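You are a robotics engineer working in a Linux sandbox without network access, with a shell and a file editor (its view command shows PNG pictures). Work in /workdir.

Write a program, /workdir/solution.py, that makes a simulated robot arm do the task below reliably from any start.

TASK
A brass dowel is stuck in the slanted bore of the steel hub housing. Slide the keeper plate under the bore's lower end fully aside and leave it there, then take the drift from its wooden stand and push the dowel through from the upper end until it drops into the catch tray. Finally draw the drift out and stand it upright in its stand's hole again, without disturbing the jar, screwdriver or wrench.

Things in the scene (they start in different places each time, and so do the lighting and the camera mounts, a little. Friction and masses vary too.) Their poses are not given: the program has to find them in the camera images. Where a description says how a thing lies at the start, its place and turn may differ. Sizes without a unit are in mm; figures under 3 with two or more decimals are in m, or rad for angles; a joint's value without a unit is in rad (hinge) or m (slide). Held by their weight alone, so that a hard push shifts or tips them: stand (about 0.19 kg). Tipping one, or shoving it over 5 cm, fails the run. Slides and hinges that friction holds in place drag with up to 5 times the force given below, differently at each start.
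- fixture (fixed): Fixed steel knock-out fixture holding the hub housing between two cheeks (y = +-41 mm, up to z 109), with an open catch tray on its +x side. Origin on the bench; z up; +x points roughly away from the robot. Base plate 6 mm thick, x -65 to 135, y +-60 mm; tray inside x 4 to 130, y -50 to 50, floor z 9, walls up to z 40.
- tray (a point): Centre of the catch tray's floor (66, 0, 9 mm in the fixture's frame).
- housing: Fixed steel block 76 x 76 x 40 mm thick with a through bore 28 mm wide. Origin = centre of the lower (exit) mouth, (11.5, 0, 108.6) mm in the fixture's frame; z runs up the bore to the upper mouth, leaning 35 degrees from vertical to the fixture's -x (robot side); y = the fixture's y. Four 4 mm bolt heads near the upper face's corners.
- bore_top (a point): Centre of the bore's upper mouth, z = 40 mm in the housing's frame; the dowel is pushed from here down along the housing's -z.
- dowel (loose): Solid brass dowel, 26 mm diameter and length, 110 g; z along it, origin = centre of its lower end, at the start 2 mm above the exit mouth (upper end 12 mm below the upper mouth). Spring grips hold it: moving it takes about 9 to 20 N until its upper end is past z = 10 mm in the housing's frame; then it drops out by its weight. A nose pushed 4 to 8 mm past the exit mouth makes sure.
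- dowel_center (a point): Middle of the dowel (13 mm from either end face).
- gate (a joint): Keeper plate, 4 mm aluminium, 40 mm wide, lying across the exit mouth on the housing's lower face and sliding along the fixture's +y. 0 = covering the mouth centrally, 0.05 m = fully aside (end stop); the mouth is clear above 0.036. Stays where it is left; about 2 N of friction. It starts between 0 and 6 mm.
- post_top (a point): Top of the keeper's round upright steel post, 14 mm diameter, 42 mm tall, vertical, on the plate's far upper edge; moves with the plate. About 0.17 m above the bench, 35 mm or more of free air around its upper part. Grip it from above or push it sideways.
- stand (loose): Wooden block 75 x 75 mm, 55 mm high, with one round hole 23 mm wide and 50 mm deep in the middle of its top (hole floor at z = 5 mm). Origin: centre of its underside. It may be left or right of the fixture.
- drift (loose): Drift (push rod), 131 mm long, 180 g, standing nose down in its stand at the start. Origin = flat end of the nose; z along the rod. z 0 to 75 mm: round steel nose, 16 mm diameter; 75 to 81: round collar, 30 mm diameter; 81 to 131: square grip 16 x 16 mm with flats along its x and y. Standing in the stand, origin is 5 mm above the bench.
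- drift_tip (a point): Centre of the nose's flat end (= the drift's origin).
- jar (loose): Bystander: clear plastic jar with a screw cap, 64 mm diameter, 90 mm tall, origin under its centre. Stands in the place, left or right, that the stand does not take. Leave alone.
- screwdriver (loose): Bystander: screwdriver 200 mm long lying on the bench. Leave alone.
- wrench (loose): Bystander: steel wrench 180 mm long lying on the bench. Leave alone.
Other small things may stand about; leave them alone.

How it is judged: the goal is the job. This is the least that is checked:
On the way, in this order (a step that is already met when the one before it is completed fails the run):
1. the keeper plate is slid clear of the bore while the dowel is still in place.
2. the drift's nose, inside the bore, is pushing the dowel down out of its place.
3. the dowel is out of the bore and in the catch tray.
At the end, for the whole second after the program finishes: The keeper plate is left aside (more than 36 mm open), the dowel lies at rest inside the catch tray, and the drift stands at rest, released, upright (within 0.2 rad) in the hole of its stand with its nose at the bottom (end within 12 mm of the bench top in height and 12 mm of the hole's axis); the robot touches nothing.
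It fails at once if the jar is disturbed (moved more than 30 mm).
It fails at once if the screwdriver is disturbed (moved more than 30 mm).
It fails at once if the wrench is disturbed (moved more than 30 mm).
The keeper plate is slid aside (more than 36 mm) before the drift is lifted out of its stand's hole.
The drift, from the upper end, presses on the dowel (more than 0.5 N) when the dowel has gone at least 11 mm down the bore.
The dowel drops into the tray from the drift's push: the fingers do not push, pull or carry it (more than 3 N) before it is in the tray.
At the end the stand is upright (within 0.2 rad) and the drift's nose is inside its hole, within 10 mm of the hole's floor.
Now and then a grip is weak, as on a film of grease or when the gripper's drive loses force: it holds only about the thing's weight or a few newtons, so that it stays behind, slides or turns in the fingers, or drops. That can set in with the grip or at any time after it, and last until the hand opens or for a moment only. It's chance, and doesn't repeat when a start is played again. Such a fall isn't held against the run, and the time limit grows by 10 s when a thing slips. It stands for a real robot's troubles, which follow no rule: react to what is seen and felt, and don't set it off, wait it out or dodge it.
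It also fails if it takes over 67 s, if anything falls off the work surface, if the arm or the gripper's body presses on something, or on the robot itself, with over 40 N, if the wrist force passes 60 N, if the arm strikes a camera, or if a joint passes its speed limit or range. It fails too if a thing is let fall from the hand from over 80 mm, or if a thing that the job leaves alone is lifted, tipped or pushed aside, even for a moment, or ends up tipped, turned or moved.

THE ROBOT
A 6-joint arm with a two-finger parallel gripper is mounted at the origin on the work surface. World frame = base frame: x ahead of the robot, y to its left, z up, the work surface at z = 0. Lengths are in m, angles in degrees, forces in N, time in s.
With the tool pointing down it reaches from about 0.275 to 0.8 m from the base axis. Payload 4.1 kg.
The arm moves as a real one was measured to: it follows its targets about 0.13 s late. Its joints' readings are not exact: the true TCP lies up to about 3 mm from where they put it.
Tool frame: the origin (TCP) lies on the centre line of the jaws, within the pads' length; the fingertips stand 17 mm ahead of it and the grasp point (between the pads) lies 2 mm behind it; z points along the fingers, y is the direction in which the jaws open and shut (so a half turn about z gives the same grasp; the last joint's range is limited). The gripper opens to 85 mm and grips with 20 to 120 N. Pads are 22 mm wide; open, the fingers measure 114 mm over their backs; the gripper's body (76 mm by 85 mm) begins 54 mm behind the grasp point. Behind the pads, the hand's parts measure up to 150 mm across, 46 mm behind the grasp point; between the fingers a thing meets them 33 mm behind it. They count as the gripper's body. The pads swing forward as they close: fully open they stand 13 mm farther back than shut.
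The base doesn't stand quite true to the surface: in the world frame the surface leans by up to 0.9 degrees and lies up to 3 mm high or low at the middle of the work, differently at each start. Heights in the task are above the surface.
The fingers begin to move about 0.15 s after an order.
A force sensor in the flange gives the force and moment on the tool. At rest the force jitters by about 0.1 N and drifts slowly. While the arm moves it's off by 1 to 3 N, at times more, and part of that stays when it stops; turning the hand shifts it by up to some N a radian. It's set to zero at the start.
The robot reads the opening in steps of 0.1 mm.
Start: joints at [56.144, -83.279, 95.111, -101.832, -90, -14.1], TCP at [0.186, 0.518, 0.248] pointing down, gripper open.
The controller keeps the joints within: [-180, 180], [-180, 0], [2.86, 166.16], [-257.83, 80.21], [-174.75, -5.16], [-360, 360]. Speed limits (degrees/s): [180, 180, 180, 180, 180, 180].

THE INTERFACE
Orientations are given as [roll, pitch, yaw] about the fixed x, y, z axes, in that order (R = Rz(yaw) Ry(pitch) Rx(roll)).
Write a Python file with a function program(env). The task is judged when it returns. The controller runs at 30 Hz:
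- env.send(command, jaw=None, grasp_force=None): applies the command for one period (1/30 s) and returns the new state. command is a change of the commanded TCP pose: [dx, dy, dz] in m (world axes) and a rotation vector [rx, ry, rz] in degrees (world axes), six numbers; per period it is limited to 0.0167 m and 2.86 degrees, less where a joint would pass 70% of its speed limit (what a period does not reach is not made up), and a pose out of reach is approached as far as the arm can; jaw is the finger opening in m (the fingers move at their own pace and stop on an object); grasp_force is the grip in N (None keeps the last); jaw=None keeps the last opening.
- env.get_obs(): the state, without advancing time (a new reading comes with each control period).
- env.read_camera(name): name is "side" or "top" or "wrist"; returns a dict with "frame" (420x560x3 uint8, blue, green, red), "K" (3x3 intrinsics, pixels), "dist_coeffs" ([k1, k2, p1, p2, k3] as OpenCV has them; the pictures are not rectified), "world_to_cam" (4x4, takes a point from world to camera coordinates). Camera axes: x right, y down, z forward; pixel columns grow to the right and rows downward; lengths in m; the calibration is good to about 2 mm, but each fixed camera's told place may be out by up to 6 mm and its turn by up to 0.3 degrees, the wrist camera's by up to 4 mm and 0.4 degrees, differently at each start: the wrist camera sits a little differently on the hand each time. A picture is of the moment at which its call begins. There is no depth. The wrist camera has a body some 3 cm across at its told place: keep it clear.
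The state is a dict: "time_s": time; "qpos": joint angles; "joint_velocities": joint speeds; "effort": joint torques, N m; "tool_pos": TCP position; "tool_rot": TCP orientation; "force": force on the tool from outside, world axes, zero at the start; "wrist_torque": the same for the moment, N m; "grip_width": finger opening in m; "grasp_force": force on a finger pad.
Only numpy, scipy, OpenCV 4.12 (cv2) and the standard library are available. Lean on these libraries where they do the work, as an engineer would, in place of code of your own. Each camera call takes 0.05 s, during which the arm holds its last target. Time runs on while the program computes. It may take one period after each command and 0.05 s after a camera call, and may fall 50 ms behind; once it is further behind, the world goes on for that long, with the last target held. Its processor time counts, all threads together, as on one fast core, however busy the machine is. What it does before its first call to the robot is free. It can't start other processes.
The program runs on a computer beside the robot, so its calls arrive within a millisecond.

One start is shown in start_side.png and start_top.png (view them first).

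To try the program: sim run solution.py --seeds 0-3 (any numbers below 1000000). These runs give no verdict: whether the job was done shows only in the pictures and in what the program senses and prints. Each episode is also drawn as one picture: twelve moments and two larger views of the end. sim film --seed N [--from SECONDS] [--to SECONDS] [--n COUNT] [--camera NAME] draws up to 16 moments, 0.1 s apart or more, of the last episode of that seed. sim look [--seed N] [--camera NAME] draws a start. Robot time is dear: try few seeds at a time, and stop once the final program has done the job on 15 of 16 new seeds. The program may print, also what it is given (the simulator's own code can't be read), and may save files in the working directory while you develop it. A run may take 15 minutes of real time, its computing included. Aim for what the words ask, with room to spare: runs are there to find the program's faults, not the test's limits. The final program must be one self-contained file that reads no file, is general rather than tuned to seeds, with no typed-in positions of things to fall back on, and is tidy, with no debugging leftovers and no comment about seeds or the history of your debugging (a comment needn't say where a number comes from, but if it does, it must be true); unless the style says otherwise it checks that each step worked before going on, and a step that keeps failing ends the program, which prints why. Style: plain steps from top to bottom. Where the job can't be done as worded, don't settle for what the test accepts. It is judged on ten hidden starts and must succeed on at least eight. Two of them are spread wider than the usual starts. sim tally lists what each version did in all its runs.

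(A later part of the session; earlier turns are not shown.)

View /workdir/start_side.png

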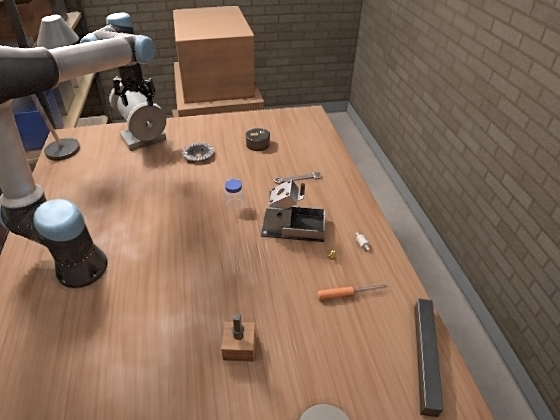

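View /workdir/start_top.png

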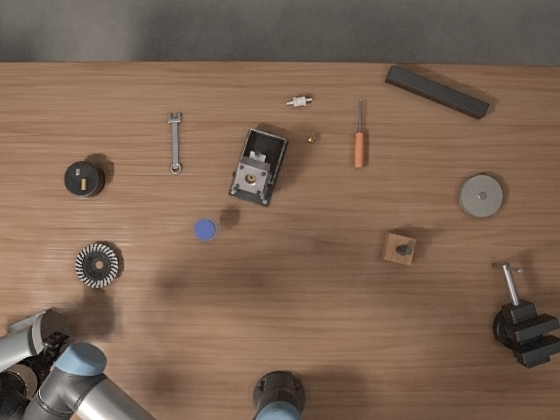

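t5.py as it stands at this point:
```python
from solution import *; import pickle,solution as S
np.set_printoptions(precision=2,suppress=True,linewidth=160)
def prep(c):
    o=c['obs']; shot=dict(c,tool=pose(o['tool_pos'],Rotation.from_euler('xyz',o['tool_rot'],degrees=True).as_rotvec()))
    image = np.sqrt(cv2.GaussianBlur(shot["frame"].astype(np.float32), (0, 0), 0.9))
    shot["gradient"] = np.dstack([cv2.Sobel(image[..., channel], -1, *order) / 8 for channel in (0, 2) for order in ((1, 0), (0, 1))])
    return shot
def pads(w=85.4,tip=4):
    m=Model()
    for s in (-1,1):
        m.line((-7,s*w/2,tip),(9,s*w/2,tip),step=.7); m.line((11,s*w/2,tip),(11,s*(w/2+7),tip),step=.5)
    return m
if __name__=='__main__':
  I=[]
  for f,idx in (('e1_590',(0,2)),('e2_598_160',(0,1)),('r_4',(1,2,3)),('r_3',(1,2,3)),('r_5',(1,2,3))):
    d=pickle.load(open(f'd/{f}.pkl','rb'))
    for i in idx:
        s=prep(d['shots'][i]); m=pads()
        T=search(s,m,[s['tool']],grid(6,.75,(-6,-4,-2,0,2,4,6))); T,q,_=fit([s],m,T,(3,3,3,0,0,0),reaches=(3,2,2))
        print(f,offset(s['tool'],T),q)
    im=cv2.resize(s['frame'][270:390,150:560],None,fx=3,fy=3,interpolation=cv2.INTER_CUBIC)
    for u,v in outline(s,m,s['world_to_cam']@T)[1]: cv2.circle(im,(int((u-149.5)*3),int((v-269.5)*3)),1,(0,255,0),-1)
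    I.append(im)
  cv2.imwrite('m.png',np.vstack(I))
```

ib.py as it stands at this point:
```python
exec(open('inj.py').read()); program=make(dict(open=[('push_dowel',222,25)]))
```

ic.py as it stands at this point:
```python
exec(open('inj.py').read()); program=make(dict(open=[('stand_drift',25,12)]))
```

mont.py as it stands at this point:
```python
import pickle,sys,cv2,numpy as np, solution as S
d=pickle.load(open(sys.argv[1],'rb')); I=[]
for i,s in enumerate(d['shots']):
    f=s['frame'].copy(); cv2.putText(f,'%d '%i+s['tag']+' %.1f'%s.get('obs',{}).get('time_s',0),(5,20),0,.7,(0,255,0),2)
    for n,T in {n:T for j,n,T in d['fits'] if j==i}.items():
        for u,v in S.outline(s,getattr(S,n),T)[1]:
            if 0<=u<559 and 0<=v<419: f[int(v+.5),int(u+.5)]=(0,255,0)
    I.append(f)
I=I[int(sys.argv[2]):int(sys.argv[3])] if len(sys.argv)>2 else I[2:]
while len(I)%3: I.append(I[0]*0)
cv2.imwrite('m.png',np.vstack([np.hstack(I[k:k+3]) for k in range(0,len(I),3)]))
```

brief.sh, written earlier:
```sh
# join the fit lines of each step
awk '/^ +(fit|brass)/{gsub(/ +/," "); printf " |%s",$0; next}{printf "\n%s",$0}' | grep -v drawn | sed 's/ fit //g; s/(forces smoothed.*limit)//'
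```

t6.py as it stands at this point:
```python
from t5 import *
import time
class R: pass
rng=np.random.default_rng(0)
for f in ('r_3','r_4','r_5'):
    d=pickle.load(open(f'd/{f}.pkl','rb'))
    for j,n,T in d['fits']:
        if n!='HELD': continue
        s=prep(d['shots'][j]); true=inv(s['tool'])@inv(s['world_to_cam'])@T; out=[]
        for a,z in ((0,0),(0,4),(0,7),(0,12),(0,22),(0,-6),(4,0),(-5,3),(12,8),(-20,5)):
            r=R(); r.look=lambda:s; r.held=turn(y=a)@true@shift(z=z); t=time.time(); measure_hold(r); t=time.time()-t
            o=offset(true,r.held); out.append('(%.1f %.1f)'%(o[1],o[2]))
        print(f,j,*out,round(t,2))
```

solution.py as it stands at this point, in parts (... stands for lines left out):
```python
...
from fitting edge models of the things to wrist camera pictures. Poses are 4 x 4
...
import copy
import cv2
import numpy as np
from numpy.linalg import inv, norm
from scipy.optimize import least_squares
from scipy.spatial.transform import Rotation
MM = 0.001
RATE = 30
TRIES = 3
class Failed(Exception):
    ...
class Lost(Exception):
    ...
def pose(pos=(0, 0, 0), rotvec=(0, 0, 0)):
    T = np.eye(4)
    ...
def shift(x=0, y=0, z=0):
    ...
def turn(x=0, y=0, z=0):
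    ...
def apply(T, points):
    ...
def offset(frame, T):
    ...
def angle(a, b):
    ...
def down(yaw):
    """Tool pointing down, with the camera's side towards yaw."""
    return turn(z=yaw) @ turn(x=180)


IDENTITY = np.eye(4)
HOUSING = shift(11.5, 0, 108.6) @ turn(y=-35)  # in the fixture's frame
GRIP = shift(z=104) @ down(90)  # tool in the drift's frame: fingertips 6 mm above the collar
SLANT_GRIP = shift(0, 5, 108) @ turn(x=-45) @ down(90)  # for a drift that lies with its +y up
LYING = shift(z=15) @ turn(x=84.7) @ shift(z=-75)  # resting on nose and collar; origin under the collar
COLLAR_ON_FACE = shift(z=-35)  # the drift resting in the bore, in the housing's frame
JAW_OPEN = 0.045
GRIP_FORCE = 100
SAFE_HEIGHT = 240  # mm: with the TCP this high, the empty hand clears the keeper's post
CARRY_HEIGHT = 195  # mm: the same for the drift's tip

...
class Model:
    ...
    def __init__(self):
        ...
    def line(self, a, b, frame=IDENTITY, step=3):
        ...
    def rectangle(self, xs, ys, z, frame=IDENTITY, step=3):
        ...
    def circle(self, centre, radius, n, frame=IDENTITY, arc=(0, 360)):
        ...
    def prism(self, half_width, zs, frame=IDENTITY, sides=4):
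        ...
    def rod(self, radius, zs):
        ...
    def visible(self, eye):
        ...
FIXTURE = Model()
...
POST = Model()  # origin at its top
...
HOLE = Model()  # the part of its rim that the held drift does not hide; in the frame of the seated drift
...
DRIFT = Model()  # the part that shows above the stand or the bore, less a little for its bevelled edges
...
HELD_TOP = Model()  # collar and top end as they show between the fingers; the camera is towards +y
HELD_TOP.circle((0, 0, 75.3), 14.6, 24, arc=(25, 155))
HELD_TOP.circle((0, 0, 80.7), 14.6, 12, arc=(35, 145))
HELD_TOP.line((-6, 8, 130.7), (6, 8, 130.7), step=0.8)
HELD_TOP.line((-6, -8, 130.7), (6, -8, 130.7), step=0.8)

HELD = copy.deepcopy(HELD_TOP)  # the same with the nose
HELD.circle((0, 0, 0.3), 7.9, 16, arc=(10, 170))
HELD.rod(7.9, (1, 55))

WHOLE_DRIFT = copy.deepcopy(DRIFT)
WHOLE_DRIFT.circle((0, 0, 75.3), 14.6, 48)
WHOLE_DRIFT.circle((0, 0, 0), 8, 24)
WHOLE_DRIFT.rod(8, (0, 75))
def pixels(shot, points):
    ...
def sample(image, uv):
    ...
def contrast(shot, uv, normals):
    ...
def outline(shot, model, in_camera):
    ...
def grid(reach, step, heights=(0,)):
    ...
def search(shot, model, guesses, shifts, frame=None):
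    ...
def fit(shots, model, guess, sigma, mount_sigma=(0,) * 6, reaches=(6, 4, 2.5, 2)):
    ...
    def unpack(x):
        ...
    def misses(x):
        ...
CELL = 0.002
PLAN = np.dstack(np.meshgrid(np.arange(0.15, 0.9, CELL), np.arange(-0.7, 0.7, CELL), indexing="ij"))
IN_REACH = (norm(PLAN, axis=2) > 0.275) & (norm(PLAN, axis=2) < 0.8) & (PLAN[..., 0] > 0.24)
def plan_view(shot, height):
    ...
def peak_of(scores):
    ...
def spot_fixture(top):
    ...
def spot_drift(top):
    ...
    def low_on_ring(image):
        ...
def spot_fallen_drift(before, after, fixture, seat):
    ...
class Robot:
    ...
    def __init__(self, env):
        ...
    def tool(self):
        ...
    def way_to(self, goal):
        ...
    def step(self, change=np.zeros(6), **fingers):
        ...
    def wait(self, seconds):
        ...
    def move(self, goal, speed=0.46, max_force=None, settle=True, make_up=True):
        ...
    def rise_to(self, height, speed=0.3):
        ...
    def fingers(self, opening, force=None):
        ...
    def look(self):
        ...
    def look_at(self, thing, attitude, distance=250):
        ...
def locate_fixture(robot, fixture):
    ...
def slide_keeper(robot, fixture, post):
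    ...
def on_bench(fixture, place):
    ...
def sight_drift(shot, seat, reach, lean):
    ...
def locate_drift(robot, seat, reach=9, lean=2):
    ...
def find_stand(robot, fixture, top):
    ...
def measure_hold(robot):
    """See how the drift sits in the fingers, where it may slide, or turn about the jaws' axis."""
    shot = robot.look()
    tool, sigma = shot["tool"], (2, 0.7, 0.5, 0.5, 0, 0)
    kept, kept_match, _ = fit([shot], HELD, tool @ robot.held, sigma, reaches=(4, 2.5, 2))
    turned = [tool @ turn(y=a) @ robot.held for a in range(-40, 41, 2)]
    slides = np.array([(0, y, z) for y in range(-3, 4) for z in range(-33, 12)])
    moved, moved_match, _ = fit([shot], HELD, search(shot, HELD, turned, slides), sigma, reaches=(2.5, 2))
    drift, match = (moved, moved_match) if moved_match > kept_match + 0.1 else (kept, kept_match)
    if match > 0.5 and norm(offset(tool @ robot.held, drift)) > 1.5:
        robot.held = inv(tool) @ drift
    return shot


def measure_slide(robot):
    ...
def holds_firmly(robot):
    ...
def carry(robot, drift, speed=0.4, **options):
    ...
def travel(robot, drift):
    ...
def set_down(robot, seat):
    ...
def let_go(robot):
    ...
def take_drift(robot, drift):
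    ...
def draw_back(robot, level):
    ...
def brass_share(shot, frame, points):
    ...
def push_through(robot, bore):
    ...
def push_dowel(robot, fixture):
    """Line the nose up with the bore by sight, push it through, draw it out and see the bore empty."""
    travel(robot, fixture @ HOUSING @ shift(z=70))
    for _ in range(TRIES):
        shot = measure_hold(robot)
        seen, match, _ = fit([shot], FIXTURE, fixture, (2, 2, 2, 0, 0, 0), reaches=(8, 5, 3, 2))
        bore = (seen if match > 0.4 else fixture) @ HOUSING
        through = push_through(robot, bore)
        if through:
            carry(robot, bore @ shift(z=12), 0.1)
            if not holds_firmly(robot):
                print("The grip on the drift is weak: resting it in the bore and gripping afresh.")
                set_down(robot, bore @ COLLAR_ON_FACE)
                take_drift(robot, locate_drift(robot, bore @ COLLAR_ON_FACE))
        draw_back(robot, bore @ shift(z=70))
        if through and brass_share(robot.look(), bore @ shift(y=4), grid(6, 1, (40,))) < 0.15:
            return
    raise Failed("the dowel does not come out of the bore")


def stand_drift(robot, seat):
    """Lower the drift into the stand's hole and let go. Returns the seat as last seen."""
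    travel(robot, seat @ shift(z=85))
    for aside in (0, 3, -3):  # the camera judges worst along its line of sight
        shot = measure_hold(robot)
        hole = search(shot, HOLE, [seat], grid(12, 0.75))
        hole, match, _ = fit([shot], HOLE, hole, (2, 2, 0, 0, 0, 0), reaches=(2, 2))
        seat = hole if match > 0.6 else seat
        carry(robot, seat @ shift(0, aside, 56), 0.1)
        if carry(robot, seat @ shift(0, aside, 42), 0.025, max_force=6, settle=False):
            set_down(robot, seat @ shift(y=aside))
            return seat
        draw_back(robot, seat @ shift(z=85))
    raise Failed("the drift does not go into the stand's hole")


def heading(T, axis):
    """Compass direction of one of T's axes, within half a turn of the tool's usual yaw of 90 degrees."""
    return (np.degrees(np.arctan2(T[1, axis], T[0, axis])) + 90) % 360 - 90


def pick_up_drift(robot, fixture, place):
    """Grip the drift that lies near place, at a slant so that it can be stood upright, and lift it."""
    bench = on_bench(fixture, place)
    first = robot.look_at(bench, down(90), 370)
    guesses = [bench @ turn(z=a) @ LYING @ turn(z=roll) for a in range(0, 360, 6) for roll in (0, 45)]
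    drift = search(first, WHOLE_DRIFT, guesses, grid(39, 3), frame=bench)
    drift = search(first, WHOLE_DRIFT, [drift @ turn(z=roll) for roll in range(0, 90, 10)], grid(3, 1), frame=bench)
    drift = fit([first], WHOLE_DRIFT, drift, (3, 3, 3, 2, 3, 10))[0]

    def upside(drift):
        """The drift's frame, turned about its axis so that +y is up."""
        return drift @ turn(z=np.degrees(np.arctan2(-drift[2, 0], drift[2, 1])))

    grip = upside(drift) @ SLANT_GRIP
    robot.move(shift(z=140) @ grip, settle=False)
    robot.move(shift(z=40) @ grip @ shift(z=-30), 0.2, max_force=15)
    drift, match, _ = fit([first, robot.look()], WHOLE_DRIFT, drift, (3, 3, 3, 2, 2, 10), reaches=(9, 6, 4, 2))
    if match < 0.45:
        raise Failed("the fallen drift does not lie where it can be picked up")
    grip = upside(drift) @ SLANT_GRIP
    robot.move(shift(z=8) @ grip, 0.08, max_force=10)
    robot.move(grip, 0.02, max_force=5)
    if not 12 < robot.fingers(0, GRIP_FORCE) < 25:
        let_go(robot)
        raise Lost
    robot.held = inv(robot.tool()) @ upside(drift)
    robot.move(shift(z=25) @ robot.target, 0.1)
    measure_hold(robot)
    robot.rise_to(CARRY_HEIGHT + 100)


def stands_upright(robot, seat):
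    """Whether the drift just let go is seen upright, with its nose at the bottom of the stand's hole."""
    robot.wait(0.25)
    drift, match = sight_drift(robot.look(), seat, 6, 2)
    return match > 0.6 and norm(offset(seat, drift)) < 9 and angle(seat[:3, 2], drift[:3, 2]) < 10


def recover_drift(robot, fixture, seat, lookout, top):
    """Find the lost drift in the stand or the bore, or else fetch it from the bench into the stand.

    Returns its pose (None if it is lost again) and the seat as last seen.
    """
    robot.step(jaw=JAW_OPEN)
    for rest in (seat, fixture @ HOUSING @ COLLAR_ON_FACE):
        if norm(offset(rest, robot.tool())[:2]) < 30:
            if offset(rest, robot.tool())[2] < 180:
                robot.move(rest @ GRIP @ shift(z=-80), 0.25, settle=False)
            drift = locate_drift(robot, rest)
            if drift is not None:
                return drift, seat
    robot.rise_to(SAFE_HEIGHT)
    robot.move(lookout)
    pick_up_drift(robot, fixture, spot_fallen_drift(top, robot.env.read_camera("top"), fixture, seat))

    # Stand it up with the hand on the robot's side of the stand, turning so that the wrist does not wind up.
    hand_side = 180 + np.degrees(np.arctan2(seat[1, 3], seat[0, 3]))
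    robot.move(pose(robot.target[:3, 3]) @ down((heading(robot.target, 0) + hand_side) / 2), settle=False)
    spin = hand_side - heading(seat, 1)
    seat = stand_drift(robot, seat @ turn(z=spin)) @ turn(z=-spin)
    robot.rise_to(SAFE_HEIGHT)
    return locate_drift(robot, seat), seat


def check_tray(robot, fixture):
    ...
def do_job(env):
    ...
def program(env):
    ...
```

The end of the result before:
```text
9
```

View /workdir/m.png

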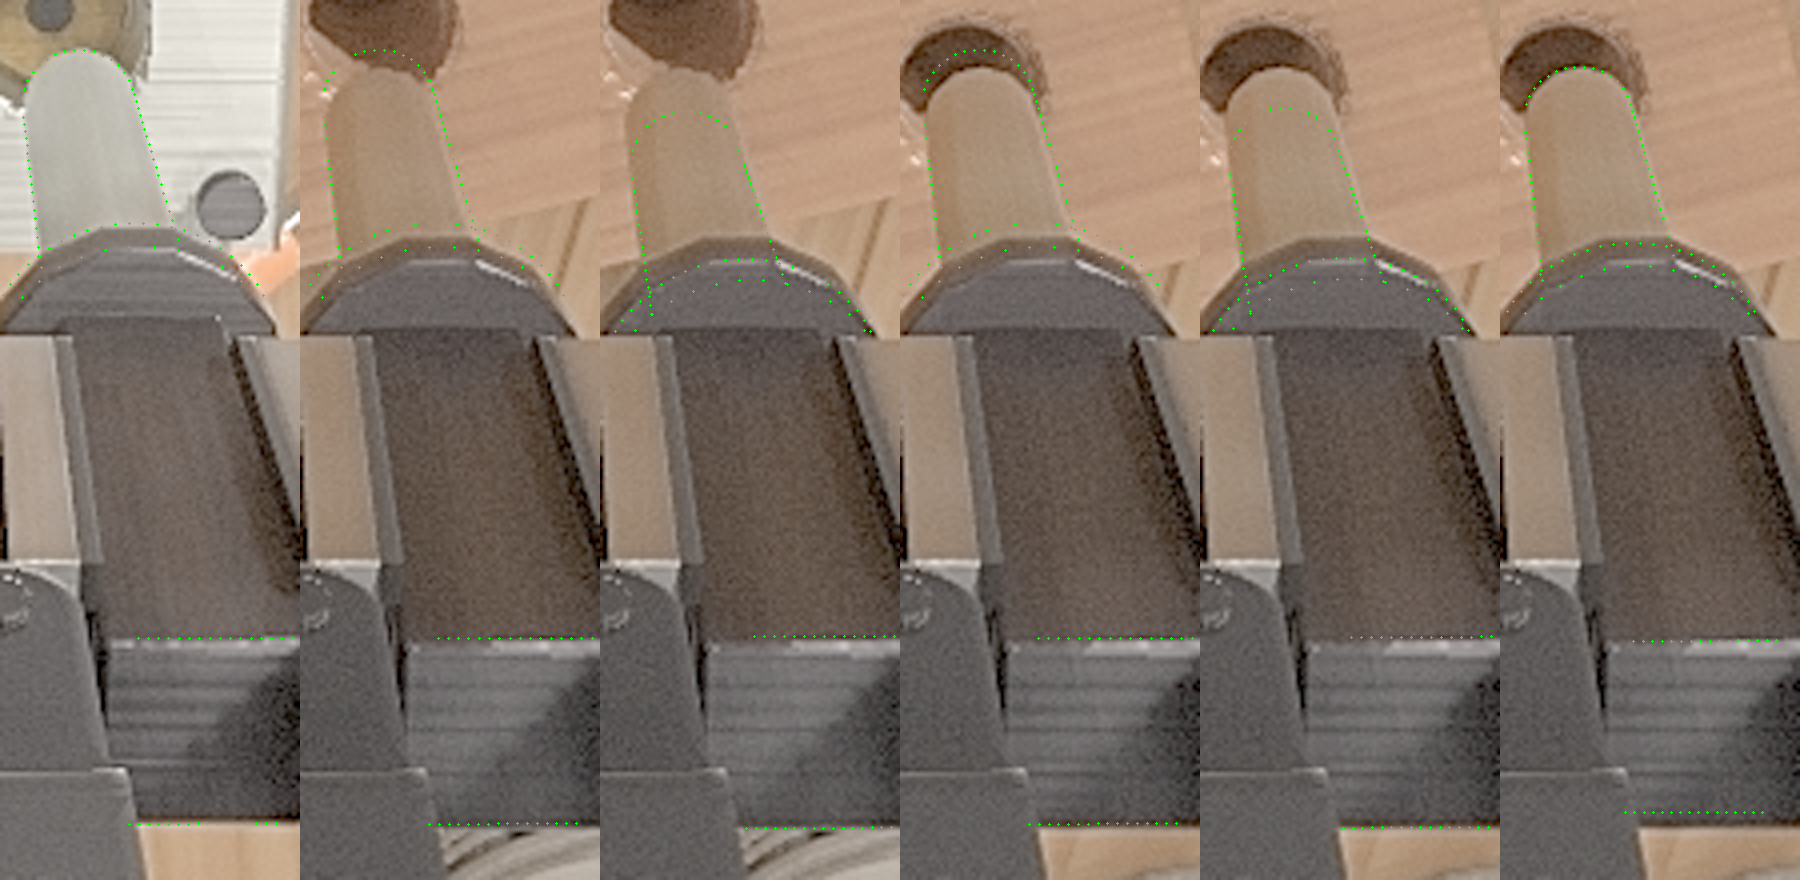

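```bash
cd /workdir; cp d/r_4468.pkl d/keep13.pkl; python3 - <<'E'
s=open('solution.py').read()
def rep(a,b):
    global s
    assert a in s,a
    s=s.replace(a,b)
def between(a,b,new):
    global s
    i=s.index(a); j=s.index(b,i); s=s[:i]+new+s[j:]
rep("(2, 0.7, 0.5, 0.5, 0, 0)","(2, 2, 0.5, 1, 0, 0)")
rep("for a in range(-40, 41, 2)]","for a in np.sinh(np.linspace(-2.5, 2.5, 49)) * 7]")
rep("HELD.circle((0, 0, 0.3), 7.9, 16,","HELD.circle((0, 0, 0.3), 7.9, 26,")
between("    for aside in (0, 3, -3)","        carry(robot, seat @ shift(0, aside, 56)",'''    shot = measure_hold(robot)
    hole = search(shot, HOLE, [seat], grid(12, 0.75))
    hole, match, _ = fit([shot], HOLE, hole, (2, 2, 0, 0, 0, 0), reaches=(2, 2))
    seat = hole if match > 0.6 else seat
    for aside in (0, -4, 4, -8, 8):  # on a miss, feel along y, where the camera judges worst
''')
rep("        draw_back(robot, seat @ shift(z=85))\n","        draw_back(robot, seat @ shift(z=60))\n")
rep("seat @ shift(0, aside, 56), 0.1)","seat @ shift(0, aside, 57), 0.1)")
rep("seat @ shift(0, aside, 42), 0.025","seat @ shift(0, aside, 42), 0.02")
open('solution.py','w').write(s)
E
cat > t6.py <<'E'
from t5 import *
import time
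class R: pass
for f in ('keep13','r_3913','r_5186','r_6631','r_5293','r_1348','r_5956','r_8582','r_8476','r_6190','r_2136'):
    d=pickle.load(open(f'd/{f}.pkl','rb')); seen=set()
    for j,n,T in d['fits']:
        if n!='HELD' or j in seen or not any(k==j and m in('HOLE','FIXTURE','STAND') for k,m,_ in d['fits']): continue
        seen.add(j); s=prep(d['shots'][j]); h=inv(s['tool'])@inv(s['world_to_cam'])@T; out=[]
        true=inv(GRIP) if h[0,3]<.03 else h
        for a,z in ((0,0),(0,4),(0,12),(0,-6),(1.5,0),(-2,0),(4,0),(-5,3),(12,8),(-20,5)):
            r=R(); r.look=lambda:s; r.held=turn(y=a)@true@shift(z=z); t=time.time(); measure_hold(r); t=time.time()-t
            o=offset(true,r.held); out.append('(%.1f %.1f)'%(o[1],o[2]))
        print(f,j,*out,round(t,2))
E
python3 t6.py
```

```text
keep13 9 (-0.1 -0.3) (1.7 4.1) (1.7 12.0) (-1.6 -6.1) (0.3 -0.3) (-1.6 -0.1) (9.6 -0.6) (20.6 12.3) (20.0 10.1) (9.6 -0.6) 0.2
keep13 17 (-1.7 -0.2) (-0.0 4.0) (18.0 13.8) (0.1 4.9) (17.8 12.7) (-3.1 -0.1) (17.8 12.7) (18.0 13.8) (18.0 13.8) (17.6 11.7) 0.22
keep13 18 (-2.4 -0.3) (-0.6 4.2) (4.1 0.2) (4.1 0.2) (2.7 0.0) (-2.8 -0.2) (4.1 0.2) (4.1 0.2) (4.9 2.9) (3.5 -2.0) 0.23
keep13 19 (0.0 0.0) (-0.5 4.1) (1.4 1.9) (1.4 1.9) (0.9 -0.0) (-2.8 -0.2) (1.5 1.9) (3.7 9.0) (4.5 11.2) (1.4 1.9) 0.21
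r_3913 13 (0.0 0.0) (-30.7 0.3) (-30.7 0.3) (-30.7 0.3) (2.7 0.0) (-31.0 -0.6) (7.3 0.3) (-31.9 -2.4) (-21.0 19.7) (-30.7 0.3) 0.22
r_3913 21 (-50.0 -10.6) (-50.0 -10.6) (-50.0 -10.6) (-50.0 -10.6) (-47.4 -1.9) (-3.6 0.1) (-47.9 -2.8) (-7.4 3.4) (-50.0 -10.6) (-49.2 -6.5) 0.22
r_5186 11 (0.0 0.0) (0.0 -0.0) (0.0 -0.0) (0.0 -0.0) (0.0 -0.0) (-0.4 -0.0) (0.1 -1.0) (0.4 0.7) (0.1 -0.0) (0.6 0.8) 0.21
r_5186 17 (-2.5 -0.1) (-2.6 -0.0) (-2.6 -0.0) (-2.6 -0.0) (-2.6 -0.0) (-3.6 0.1) (-2.4 0.9) (-3.0 -1.7) (-2.0 2.7) (-2.5 0.9) 0.21
r_6631 8 (0.0 0.0) (-0.0 4.0) (-0.9 -0.0) (-0.9 -0.0) (-0.9 -0.0) (-1.2 0.0) (-0.8 -0.0) (-0.6 0.8) (-0.2 2.7) (-0.6 0.8) 0.2
r_6631 11 (0.0 0.0) (-0.0 4.0) (-0.3 0.9) (-0.3 0.9) (0.8 0.1) (-0.1 0.9) (-0.2 0.9) (0.1 0.9) (-0.4 0.0) (-0.3 0.9) 0.2
r_5293 8 (0.0 0.0) (-1.5 -2.9) (-1.5 -2.9) (-1.5 -2.9) (-1.5 -2.9) (-1.2 -0.1) (-1.8 -3.8) (-1.7 -2.9) (-1.7 -2.8) (-1.5 -2.9) 0.2
r_5293 11 (0.0 0.0) (-1.2 -2.9) (-1.2 -2.9) (-1.2 -2.9) (-0.2 -0.4) (-1.2 -3.0) (-1.2 -3.0) (-1.4 -3.9) (-1.5 -4.8) (-1.2 -2.9) 0.2
r_1348 8 (0.0 0.0) (-0.0 4.0) (-1.6 -2.9) (-2.6 -6.1) (-0.4 -0.1) (-1.1 -0.9) (-1.1 -0.9) (-1.6 -2.9) (-1.6 -2.9) (-1.2 -0.9) 0.2
r_1348 11 (0.0 0.0) (-0.0 4.0) (0.6 -2.2) (0.6 -2.2) (0.4 -0.0) (-1.4 -0.9) (-1.4 -0.9) (-0.2 -2.1) (0.5 -2.2) (0.7 -2.2) 0.2
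r_5956 8 (-0.1 -0.2) (1.5 3.9) (-0.0 12.0) (-1.5 -6.0) (0.6 -0.1) (-1.7 -0.0) (20.3 13.3) (20.5 13.3) (20.0 10.1) (20.5 13.3) 0.2
r_5956 11 (-0.1 -0.2) (0.5 0.8) (0.5 0.8) (-1.6 -6.0) (0.2 -0.3) (-1.7 -0.0) (0.6 0.8) (1.0 1.8) (18.6 9.8) (1.1 1.8) 0.21
r_8582 8 (0.0 0.0) (-33.7 -5.9) (-0.0 12.0) (-0.0 -6.0) (2.7 0.0) (-33.7 -5.9) (7.3 0.3) (-8.9 3.4) (-21.9 18.8) (-34.9 11.3) 0.2
r_8582 11 (-30.7 0.4) (-30.7 0.4) (-22.6 24.0) (-30.7 0.4) (-31.0 0.5) (-3.8 0.1) (-30.9 0.4) (-7.6 3.3) (-32.4 -2.3) (-32.6 -3.2) 0.21
r_8476 8 (0.0 0.0) (-2.4 3.9) (-0.0 12.0) (-3.9 -0.2) (1.4 -0.0) (-3.6 0.2) (15.9 11.4) (-7.8 3.3) (15.9 10.4) (15.9 11.3) 0.2
r_8476 11 (0.0 0.0) (-2.2 3.9) (-0.0 12.0) (-3.6 -0.2) (-3.7 -0.2) (-3.6 0.1) (-3.7 -0.2) (-7.9 3.3) (-3.7 -0.2) (-3.9 -1.2) 0.2
r_6190 8 (-2.1 -0.3) (-0.0 4.0) (1.9 12.0) (-0.7 4.9) (-0.5 5.8) (-2.4 -0.3) (0.2 7.9) (-0.4 5.8) (-0.9 3.9) (0.1 7.8) 0.2
r_6190 16 (0.0 0.0) (0.2 0.1) (0.2 0.1) (0.2 0.1) (0.4 0.1) (-3.7 0.2) (0.2 0.1) (0.1 0.1) (0.1 0.2) (0.2 0.1) 0.21
r_2136 14 (0.0 0.0) (0.6 -0.2) (0.6 -0.2) (0.6 -0.2) (0.7 -0.2) (0.5 -0.1) (0.5 -0.1) (0.6 -0.2) (0.6 -0.2) (0.6 -0.1) 0.21
r_2136 18 (0.1 -0.0) (23.3 8.8) (2.0 12.0) (3.1 -5.8) (4.8 0.1) (-3.6 0.1) (5.6 0.2) (23.4 8.8) (23.3 8.8) (22.3 4.4) 0.2
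r_2136 21 (2.7 -0.0) (4.8 -0.9) (4.8 -0.9) (2.9 -5.8) (4.8 0.1) (5.0 -0.9) (4.9 -0.9) (4.9 -0.9) (5.5 -0.9) (6.6 -0.9) 0.2
r_2136 22 (5.1 -0.9) (5.1 -0.9) (5.1 -0.9) (3.3 -5.8) (5.0 0.1) (5.2 -0.9) (5.8 0.2) (5.2 -0.9) (5.0 -1.9) (-33.9 11.0) 0.2
```

```bash
cd /workdir; sed -i 's/true=inv(GRIP) if h\[0,3\]<.03 else h/true=h/' t6.py
python3 - <<'E'
s=open('t6.py').read()
s=s.replace("class R","import solution as S\nf0=S.fit; Q=[]\ndef f1(*a,**k):\n    r=f0(*a,**k); Q.append(r[1]); return r\nS.fit=f1\nclass R").replace("'(%.1f %.1f)'%(o[1],o[2])","'(%.0f %.0f %d/%d)'%(o[1],o[2],Q[-2]*100,Q[-1]*100)").replace("(1.5,0),(-2,0),","(2,0),").replace("(0,-6),","")
open('t6.py','w').write(s)
E
python3 t6.py
```

```text
keep13 9 (0 -0 84/85) (-0 -0 74/85) (-0 -0 50/85) (-0 -0 48/86) (-0 -0 53/84) (-0 -0 50/86) (-1 -3 57/90) (-0 -0 36/84) 0.22
keep13 17 (-3 -0 87/88) (-4 -2 62/88) (-4 -2 58/88) (-4 -2 53/87) (-3 -2 45/90) (-4 -2 63/90) (-4 -2 43/90) (-4 -3 30/90) 0.22
keep13 18 (5 -3 63/75) (5 -3 57/75) (5 -3 40/75) (6 0 86/87) (6 -0 87/75) (6 -1 43/86) (5 -3 43/75) (6 0 19/87) 0.23
keep13 19 (2 -0 65/74) (5 -3 57/74) (5 -3 42/74) (6 0 85/84) (6 -0 86/86) (6 -1 40/86) (5 -3 32/75) (6 0 26/85) 0.22
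r_3913 13 (0 0 84/85) (-0 -0 68/85) (-0 -0 50/85) (0 -0 81/77) (-0 -0 37/89) (-1 -2 53/78) (-0 -0 60/88) (-1 -3 35/89) 0.2
r_3913 21 (0 0 77/81) (-2 -3 59/81) (-2 -3 47/81) (-2 -4 53/78) (-2 -3 48/82) (-1 -1 51/81) (-1 -1 52/81) (-2 -3 50/81) 0.21
r_5186 11 (-0 -0 75/73) (-0 4 63/73) (2 -4 39/73) (2 -4 50/73) (7 0 67/72) (-0 1 55/76) (-1 -4 54/68) (-1 -2 44/71) 0.23
r_5186 17 (0 0 86/84) (-1 1 53/84) (-1 1 62/84) (1 -0 75/85) (-1 1 50/85) (-0 3 56/86) (-1 1 52/85) (-0 5 30/72) 0.21
r_6631 8 (0 0 80/80) (0 4 71/80) (-0 -0 45/80) (-0 -0 72/83) (-0 -0 55/81) (0 -0 58/81) (-0 -2 56/81) (-0 -0 43/82) 0.21
r_6631 11 (0 -0 81/80) (0 -0 68/80) (0 -0 53/80) (1 -0 75/78) (0 -0 57/78) (0 -0 50/79) (1 -4 53/70) (0 -0 36/80) 0.22
r_5293 8 (-0 0 83/81) (-0 -0 69/81) (-0 -0 46/81) (2 -0 71/78) (0 -0 59/84) (-0 -2 52/84) (-0 -3 58/80) (-0 -0 40/80) 0.21
r_5293 11 (0 0 84/89) (-0 -2 59/89) (-0 -2 43/89) (1 -0 82/87) (-0 -3 56/86) (-0 -2 47/88) (-0 -3 56/87) (0 -0 48/85) 0.21
r_1348 8 (0 -0 85/81) (-0 -3 68/81) (-0 -3 47/81) (1 -0 78/81) (-0 -3 62/81) (0 -2 59/81) (-0 -3 54/81) (1 1 52/90) 0.2
r_1348 11 (-0 0 74/73) (1 -0 53/73) (1 -0 55/73) (1 -0 68/72) (2 -4 62/81) (2 -4 41/79) (1 -0 60/73) (1 -4 44/73) 0.21
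r_5956 8 (0 0 83/78) (0 4 73/78) (-1 -3 37/78) (-1 -3 56/79) (-1 -3 53/84) (-1 -3 54/79) (-1 -3 53/78) (-0 -0 19/83) 0.2
r_5956 11 (-0 0 81/84) (-0 -3 57/84) (-0 -3 38/84) (0 -0 78/83) (-0 -3 62/78) (-0 -3 56/82) (-0 -3 66/81) (0 -0 20/84) 0.2
r_8582 8 (0 0 81/81) (0 -0 69/81) (0 -0 50/81) (0 1 53/85) (0 -0 62/84) (0 1 53/82) (1 3 62/74) (0 -0 60/81) 0.2
r_8582 11 (0 0 89/89) (0 -0 76/89) (0 -0 56/89) (0 -0 88/92) (0 -0 46/89) (0 1 50/90) (1 3 61/77) (0 -0 53/89) 0.2
r_8476 8 (0 -0 82/88) (-1 -4 64/88) (-1 -4 40/88) (-0 -2 55/78) (-0 -0 61/86) (-1 -4 51/88) (-1 -4 57/92) (-0 -0 25/81) 0.19
r_8476 11 (0 0 89/88) (0 -0 71/88) (0 -0 42/88) (1 -0 86/87) (7 -0 64/65) (0 -0 56/86) (1 -0 48/88) (1 1 26/82) 0.2
r_6190 8 (0 0 87/78) (0 4 78/78) (-1 -3 39/78) (-0 -2 62/78) (-1 -3 64/79) (-0 -3 54/72) (-1 -3 50/78) (-0 -0 21/88) 0.21
r_6190 16 (0 0 81/79) (0 0 46/79) (0 0 46/79) (0 0 55/81) (0 0 56/81) (0 0 47/81) (0 0 39/80) (0 0 43/79) 0.22
r_2136 14 (0 0 96/96) (1 -0 65/96) (1 -0 45/96) (1 -0 96/96) (1 -0 76/97) (1 -0 45/96) (1 -0 46/96) (1 -0 37/97) 0.23
r_2136 18 (0 0 82/81) (-0 -2 62/81) (-0 -2 50/81) (-0 -2 61/79) (-1 -4 46/73) (-0 -2 50/77) (-0 -2 56/77) (0 -0 55/80) 0.21
r_2136 21 (0 0 84/70) (-1 -3 59/70) (-1 -3 49/70) (1 0 80/69) (7 1 62/68) (-1 -3 58/69) (-0 -3 48/71) (-0 -1 44/80) 0.2
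r_2136 22 (0 0 81/81) (-0 -2 65/81) (-0 -2 43/81) (1 0 87/72) (0 -0 64/81) (-0 -3 56/72) (-0 -2 40/82) (0 -0 48/80) 0.2
```

```bash
cd /workdir; python3 - <<'E'
s=open('solution.py').read()
a=s.index("    turned = [tool @"); b=s.index("    slides = ")
s=s[:a]+'''    centred = robot.held @ shift(x=offset(tool @ robot.held, kept)[0])
    turned = [tool @ turn(y=a) @ centred for a in np.sinh(np.linspace(-2.5, 2.5, 49)) * 7]  # finest near zero
'''+s[b:]
s=s.replace("if match > 0.5 and norm(offset(tool","if match > 0.62 and norm(offset(tool")
open('solution.py','w').write(s)
E
echo "exec(open('inj.py').read()); program=make(dict(open=[('push_dowel',34,12)]))" > ic.py
sim run ib.py --seeds 13 | sh brief.sh;  sim run ic.py --seeds 26 | sh brief.sh
```

```text

seed 13: ran (45.88 s, 1.18 s of it while the program computed)
  peaks : {'wrist_N': 16.06, 'joint_speed': 0.52}
  printed:
    1.1 locate_fixture |FIXTURE [610.4 -63.2 0.7 0.1 0.6 -8. ] q 0.83 [ 1.9 -0.4 -0.4 0. 0.1 0. ] |POST [666.5 -70.2 175.5 0.1 0.6 -8. ] q 0.70 
    5.8 slide_keeper |POST [673.3 -22.1 175.5 0.1 0.6 -8. ] q 0.78 
    11.7 locate_drift |DRIFT [ 459.2 -341. 6.3 0.3 0.5 14. ] q 0.84  |DRIFT [ 459.2 -341.1 6.4 0.3 0.5 13.6] q 0.85 
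    14.9 take_drift
    18.8 push_dowel |HELD [ -0.6 -0.1 104.3 179.8 0. 90. ] q 0.89  |HELD [ -1.5 0.2 107.8 -179.3 0. 90. ] q 0.87  |FIXTURE [610.1 -63.1 -1.5 0.1 0.6 -8. ] q 0.68 
    INJECT push_dowel | brass 0.000
    27.3 stand_drift
    The drift has left the fingers: looking for it.
    27.7 recover_drift
    27.7 locate_drift |DRIFT [636.5 -67.1 76.1 0.4 -34.4 -8.6] q 0.80  |DRIFT [636. -64.8 75.8 -0.4 -34.1 -5.3] q 0.77 
    29.2 take_drift
    33.1 stand_drift |HELD [ -2.8 -0.1 104.3 179. 0. 90. ] q 0.87  |HELD [ -3.5 0. 106. 179.3 -0. 90. ] q 0.87  |HOLE [ 460.3 -340.8 6.4 0.3 0.5 13.6] q 0.79 
    38.2 set_down |DRIFT [ 460.8 -340.5 6.4 0.1 -0. 18.4] q 0.84 
    41.8 check_tray | brass 0.046
    Done: the keeper is aside, the dowel is out and the drift is in its stand.
    d/r_4468.pkl
1 run

seed 26: stopped at 45.22 s: the arm or the gripper's body pressed on something with over 40 N (gripper body/arm wrist3 on housing_c11) (45.22 s, 5.29 s of it while the program computed)
  peaks : {'wrist_N': 38.5, 'joint_speed': 0.57}
  printed:
    1.1 locate_fixture |FIXTURE [597.2 -37.6 -1.3 -0.4 0.6 7.4] q 0.84 [-0.8 1.8 1.1 -0.3 -0. 0. ] |POST [652.8 -27.3 173. -0.4 0.6 7.4] q 0.69 
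    5.8 slide_keeper |POST [646.7 20.2 172.6 -0.4 0.6 7.4] q 0.88 
    11.6 locate_drift |DRIFT [ 375. -392.2 8.6 -0.7 0.2 -28.4] q 0.94  |DRIFT [ 375.9 -392.8 7.5 -0.6 0.2 -26.6] q 0.76 
    15.2 take_drift
    19.1 push_dowel
    INJECT push_dowel
    The drift has left the fingers: looking for it.
    20.8 recover_drift
    23.3 pick_up_drift |WHOLE_DRIFT [567.6 -93.5 9.6 83.2 -18.1 -38.8] q 0.55  |WHOLE_DRIFT [567.4 -93. 9.8 83.4 -5.6 -40.5] q 0.50 
    The drift has left the fingers: looking for it.
    34.0 recover_drift
    37.6 pick_up_drift |WHOLE_DRIFT [ 466. -212.6 9.3 73.7 -76.5 156.1] q 0.74 
1 run
```

```bash
cd /workdir; sim film --seed 26 --from 20 --to 45 --n 12 --camera top; sim film --seed 26 --from 24 --to 45 --n 12 --camera wrist
```

```text
picture: /workdir/pics/part_0_26.png
picture: /workdir/pics/part_1_26.png
```

View /workdir/pics/part_0_26.png

View /workdir/pics/part_1_26.png

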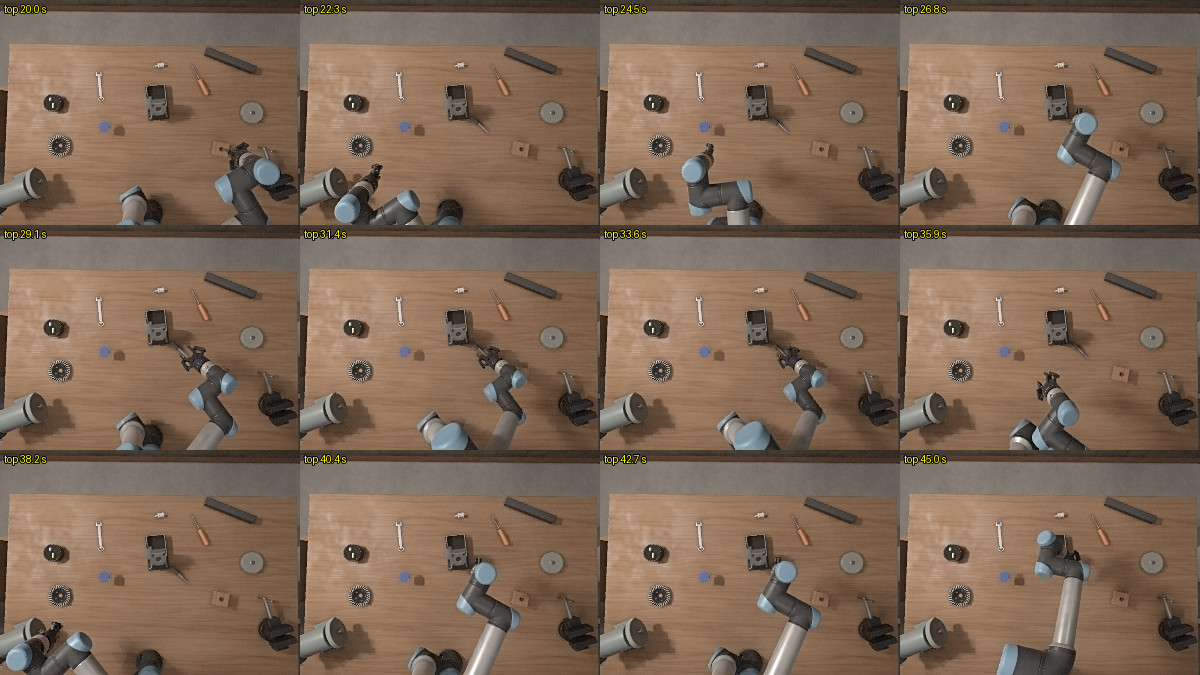

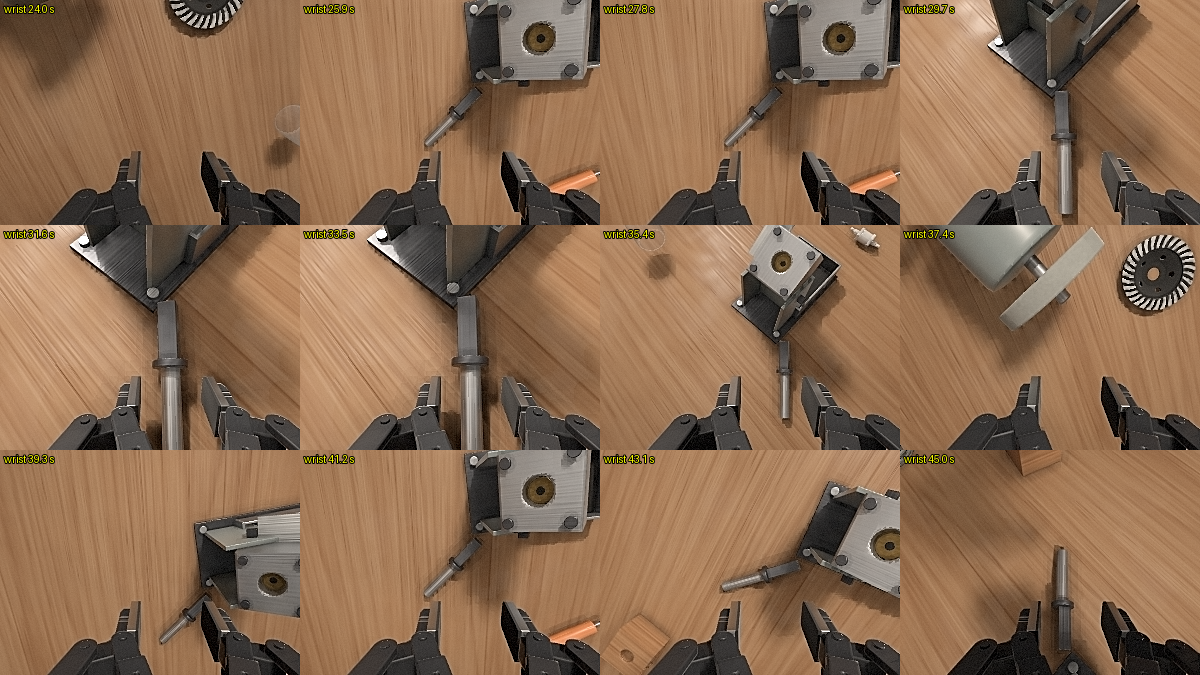

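```bash
cd /workdir; python3 - <<'E'
s=open('solution.py').read()
def rep(a,b):
    global s
    assert a in s,a
    s=s.replace(a,b)
def between(a,b,new):
    global s
    i=s.index(a); j=s.index(b,i); s=s[:i]+new+s[j:]
between("def pick_up_drift","    if not 12 < robot.fingers(0, GRIP_FORCE) < 25",'''def upside(drift):
    """A lying drift's frame, turned about its axis so that +y is up."""
    return drift @ turn(z=np.degrees(np.arctan2(-drift[2, 0], drift[2, 1])))


def sight_lying_drift(shot, bench):
    """Pose of a drift lying near the origin of bench. Its ends look alike, so both ways round are fitted."""
    guesses = [bench @ turn(z=a) @ LYING @ turn(z=22) for a in range(0, 360, 5)]
    rough = upside(search(shot, WHOLE_DRIFT, guesses, grid(39, 3), frame=bench)) @ inv(LYING)
    fits = []
    for spot in (rough, rough @ shift(y=19) @ turn(z=180)):
        guesses = [spot @ turn(z=a) @ LYING @ turn(z=roll) for a in (-2, 0, 2) for roll in range(0, 90, 15)]
        drift = search(shot, WHOLE_DRIFT, guesses, grid(15, 1.5), frame=bench)
        fits.append(fit([shot], WHOLE_DRIFT, drift, (3, 3, 3, 2, 3, 10)))
    return max(fits, key=lambda f: f[1])[0]


def has_room(grip, fixture, seat):
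    """Whether the hand and wrist, taken as a row of balls, clear the fixture and the stand."""
    centres = apply(grip, [(0, 0, -back * MM) for back in range(0, 320, 40)])
    radii = [30, 45, 50, 50, 50, 60, 60, 60]
    for frame, low, high in ((fixture, (-50, -50, 0), (65, 70, 178)), (seat, (-40, -40, 0), (40, 40, 50))):
        local = apply(inv(frame), centres) / MM
        if (norm(local - np.clip(local, low, high), axis=1) < radii).any():
            return False
    return True


def pick_up_drift(robot, fixture, seat, place):
    """Grip the drift that lies near place, at a slant so that it can be stood upright, and lift it."""
    bench = on_bench(fixture, place)
    first = robot.look_at(bench, down(90), 370)
    drift = sight_lying_drift(first, bench)
    grip = upside(drift) @ SLANT_GRIP
    if not has_room(grip, fixture, seat):
        raise Failed("the fallen drift lies too close to the fixture or the stand to be picked up")
    robot.move(shift(z=190) @ grip, settle=False)
    free = robot.move(shift(z=40) @ grip @ shift(z=-30), 0.2, max_force=15)
    drift, match, _ = fit([first, robot.look()], WHOLE_DRIFT, drift, (3, 3, 3, 2, 2, 10), reaches=(9, 6, 4, 2))
    if not free or match < 0.55:
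        raise Failed("the fallen drift does not lie flat and free on the bench")
    grip = upside(drift) @ SLANT_GRIP
    robot.move(shift(z=8) @ grip, 0.08, max_force=10)
    robot.move(grip, 0.02, max_force=5)
''')
rep("    pick_up_drift(robot, fixture, spot_fallen_drift(top, robot.env.read_camera(\"top\"), fixture, seat))","    place = spot_fallen_drift(top, robot.env.read_camera(\"top\"), fixture, seat)\n    pick_up_drift(robot, fixture, seat, place)")
open('solution.py','w').write(s)
E
cat > t12.py <<'E'
from t5 import *; import time
for f in ('r_2136','r_6190'):
    d=pickle.load(open(f'd/{f}.pkl','rb'))
    j,n,T=[x for x in d['fits'] if x[1]=='WHOLE_DRIFT'][0]; s=prep(d['shots'][j]); D=inv(s['world_to_cam'])@T
    b=upside(D)@inv(LYING)
    for dx,dy,a in ((0,0,0),(20,-15,33),(-25,10,101),(12,28,77)):
        t=time.time(); E=sight_lying_drift(s,b@shift(dx,dy)@turn(z=a)); print(f,offset(D,E),angle(D[:3,2],E[:3,2]),time.time()-t)
E
python3 t12.py
echo "exec(open('inj.py').read()); program=make(dict(open=[('push_dowel',27,12)]))" > ic.py; sim run ic.py --seeds 26 | sh brief.sh
```

```text
r_2136 [ 0.34 -0.06  0.09] 0.42232883734024007 1.7584636211395264
r_2136 [ 0.21 -0.08  0.1 ] 0.38347164991031196 1.7393791675567627
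r_2136 [ 0.47 -0.11  0.12] 0.48178265010343235 1.790236473083496
r_2136 [ 0.42 -0.1   0.11] 0.45127636913855107 1.7641236782073975
r_6190 [-0.33 -0.31 -0.02] 0.18812939417105043 1.7777774333953857
r_6190 [-0.68 -0.67  0.  ] 0.3122773246182551 1.6660706996917725
r_6190 [-0.67 -0.65  0.  ] 0.3111234244005428 1.5576462745666504
r_6190 [-0.41 -0.38 -0.  ] 0.14672182212138987 1.6202123165130615

seed 26: ran (28.82 s, 2.54 s of it while the program computed)
  peaks : {'wrist_N': 12.12, 'joint_speed': 0.49}
  printed:
    1.1 locate_fixture |FIXTURE [597.3 -37.6 -1.3 -0.4 0.6 7.3] q 0.84 [-0.8 1.7 1.1 -0.3 -0. 0. ] |POST [652.8 -27.3 173.2 -0.4 0.6 7.3] q 0.68 
    5.8 slide_keeper |POST [646.6 20.3 172.8 -0.4 0.6 7.3] q 0.86 
    11.5 locate_drift |DRIFT [ 375. -392.2 8.5 -0.6 0.2 -28.8] q 0.96  |DRIFT [ 376. -392.8 7.4 -0.6 0.2 -26.9] q 0.78 
    15.1 take_drift
    19.0 push_dowel
    INJECT push_dowel
    The drift has left the fingers: looking for it.
    20.5 recover_drift
    23.1 pick_up_drift |WHOLE_DRIFT [ 431. -295.2 10.6 86.2 -5. 136.5] q 0.66  |WHOLE_DRIFT [ 523.6 -203.4 8.7 83.6 1.1 -40.5] q 0.45 
    Stopped: the fallen drift lies too close to the fixture or the stand to be picked up
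    d/r_6867.pkl
1 run
```

```bash
cd /workdir; python3 mont.py d/r_6867.pkl 8 11
```

View /workdir/m.png

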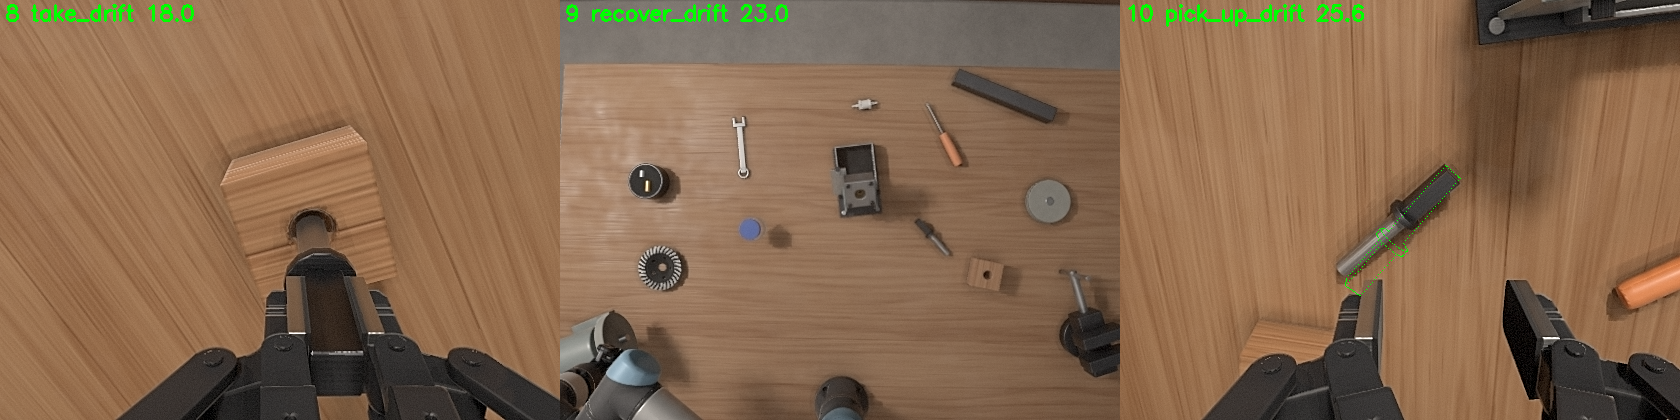

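```bash
cd /workdir; python3 - <<'E'
s=open('solution.py').read()
def rep(a,b):
    global s
    assert a in s,a
    s=s.replace(a,b)
rep("SLANT_GRIP = shift(0, 5, 108) @ turn(x=-45) @ down(90)  # for a drift that lies with its +y up\n","SLANT_GRIPS = [shift(0, 5, 108) @ turn(x=-a) @ down(90) for a in (45, 60)]  # for a drift lying with +y up\n")
rep('''    grip = upside(drift) @ SLANT_GRIP
    if not has_room(grip, fixture, seat):
        raise Failed("the fallen drift lies too close to the fixture or the stand to be picked up")
''','''    for slant in SLANT_GRIPS:
        grip = upside(drift) @ slant
        if has_room(grip, fixture, seat):
            break
    else:
        raise Failed("the fallen drift lies too close to the fixture or the stand to be picked up")
''')
rep("@ SLANT_GRIP\n","@ slant\n")
rep('''    hand_side = 180 + np.degrees(np.arctan2(seat[1, 3], seat[0, 3]))
    robot.move(pose(robot.target[:3, 3]) @ down((heading(robot.target, 0) + hand_side) / 2), settle=False)
    spin = hand_side - heading(seat, 1)
''','''    if heading(robot.target, 0) < 20:
        robot.move(pose(robot.target[:3, 3]) @ down(90), settle=False)
    spin = 180 - heading(seat, 1)
''')
rep("    # Stand it up with the hand on the robot's side of the stand, turning so that the wrist does not wind up.","    # Stand it up with the hand on the stand's -x side, turning the way that does not wind up the wrist.")
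open('solution.py','w').write(s)
E
sim run ic.py --seeds 26 | sh brief.sh; ls -t pics | head -1
```

```text

seed 26: stopped at 67.00 s: out of time (67.0 s, 3.39 s of it while the program computed)
  peaks : {'wrist_N': 12.14, 'joint_speed': 0.69}
  printed:
    1.1 locate_fixture |FIXTURE [597.2 -37.6 -1.2 -0.4 0.6 7.3] q 0.84 [-0.8 1.7 1.1 -0.3 -0. 0. ] |POST [652.8 -27.3 173. -0.4 0.6 7.3] q 0.69 
    5.8 slide_keeper |POST [646.6 20.2 172.6 -0.4 0.6 7.3] q 0.88 
    11.5 locate_drift |DRIFT [ 375. -392.3 8.6 -0.6 0.2 -28.2] q 0.93  |DRIFT [ 375.9 -392.7 7.5 -0.6 0.2 -26.7] q 0.78 
    15.2 take_drift
    19.0 push_dowel
    INJECT push_dowel
    The drift has left the fingers: looking for it.
    20.6 recover_drift
    23.1 pick_up_drift |WHOLE_DRIFT [ 428.2 -291.3 9.1 85.8 -2.4 133.9] q 0.92  |WHOLE_DRIFT [ 537.5 -193.9 7.5 83.5 -15.6 -45.8] q 0.68  |WHOLE_DRIFT [ 429.2 -291.8 7.5 85.5 -1.6 134.2] q 0.82  |HELD [ 90.9 0.1 58.3 -120.3 0. 90. ] q 0.84  |HELD [ 90.9 0.1 58.3 -120.2 0. 90. ] q 0.84 
    36.3 stand_drift |HELD [ 91.3 0.1 58. -120. 0. 90. ] q 0.86  |HELD [ 91.3 0.1 58. -120.2 0. 90. ] q 0.86  |HOLE [ 387.9 -404.7 7.5 0.5 0.5 90. ] q 0.00 
    41.3 set_down
    45.1 locate_drift |DRIFT [ 373.5 -392.3 7.5 -0.4 0.5 3.5] q 0.91  |DRIFT [ 373.9 -392. 7.6 -0.2 0.3 4.4] q 0.87 
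    48.7 take_drift
    52.5 push_dowel |HELD [ -1. -0. 104.3 179.5 -0. 90. ] q 0.68  |HELD [ -1.9 0.2 107.1 -179.9 -0. 90. ] q 0.92  |FIXTURE [597.4 -37.6 -3.7 -0.4 0.6 7.3] q 0.73  | brass 0.000
    61.1 stand_drift |HELD [ -2.2 0.1 107.2 180. -0. 90. ] q 0.83  |HELD [ -2.5 0.2 108. -179.9 -0. 90. ] q 0.83  |HOLE [ 376.3 -393. 7.5 -0.6 0.2 -26.7] q 0.88 
    66.4 set_down
1 run
film_22_26.png
```

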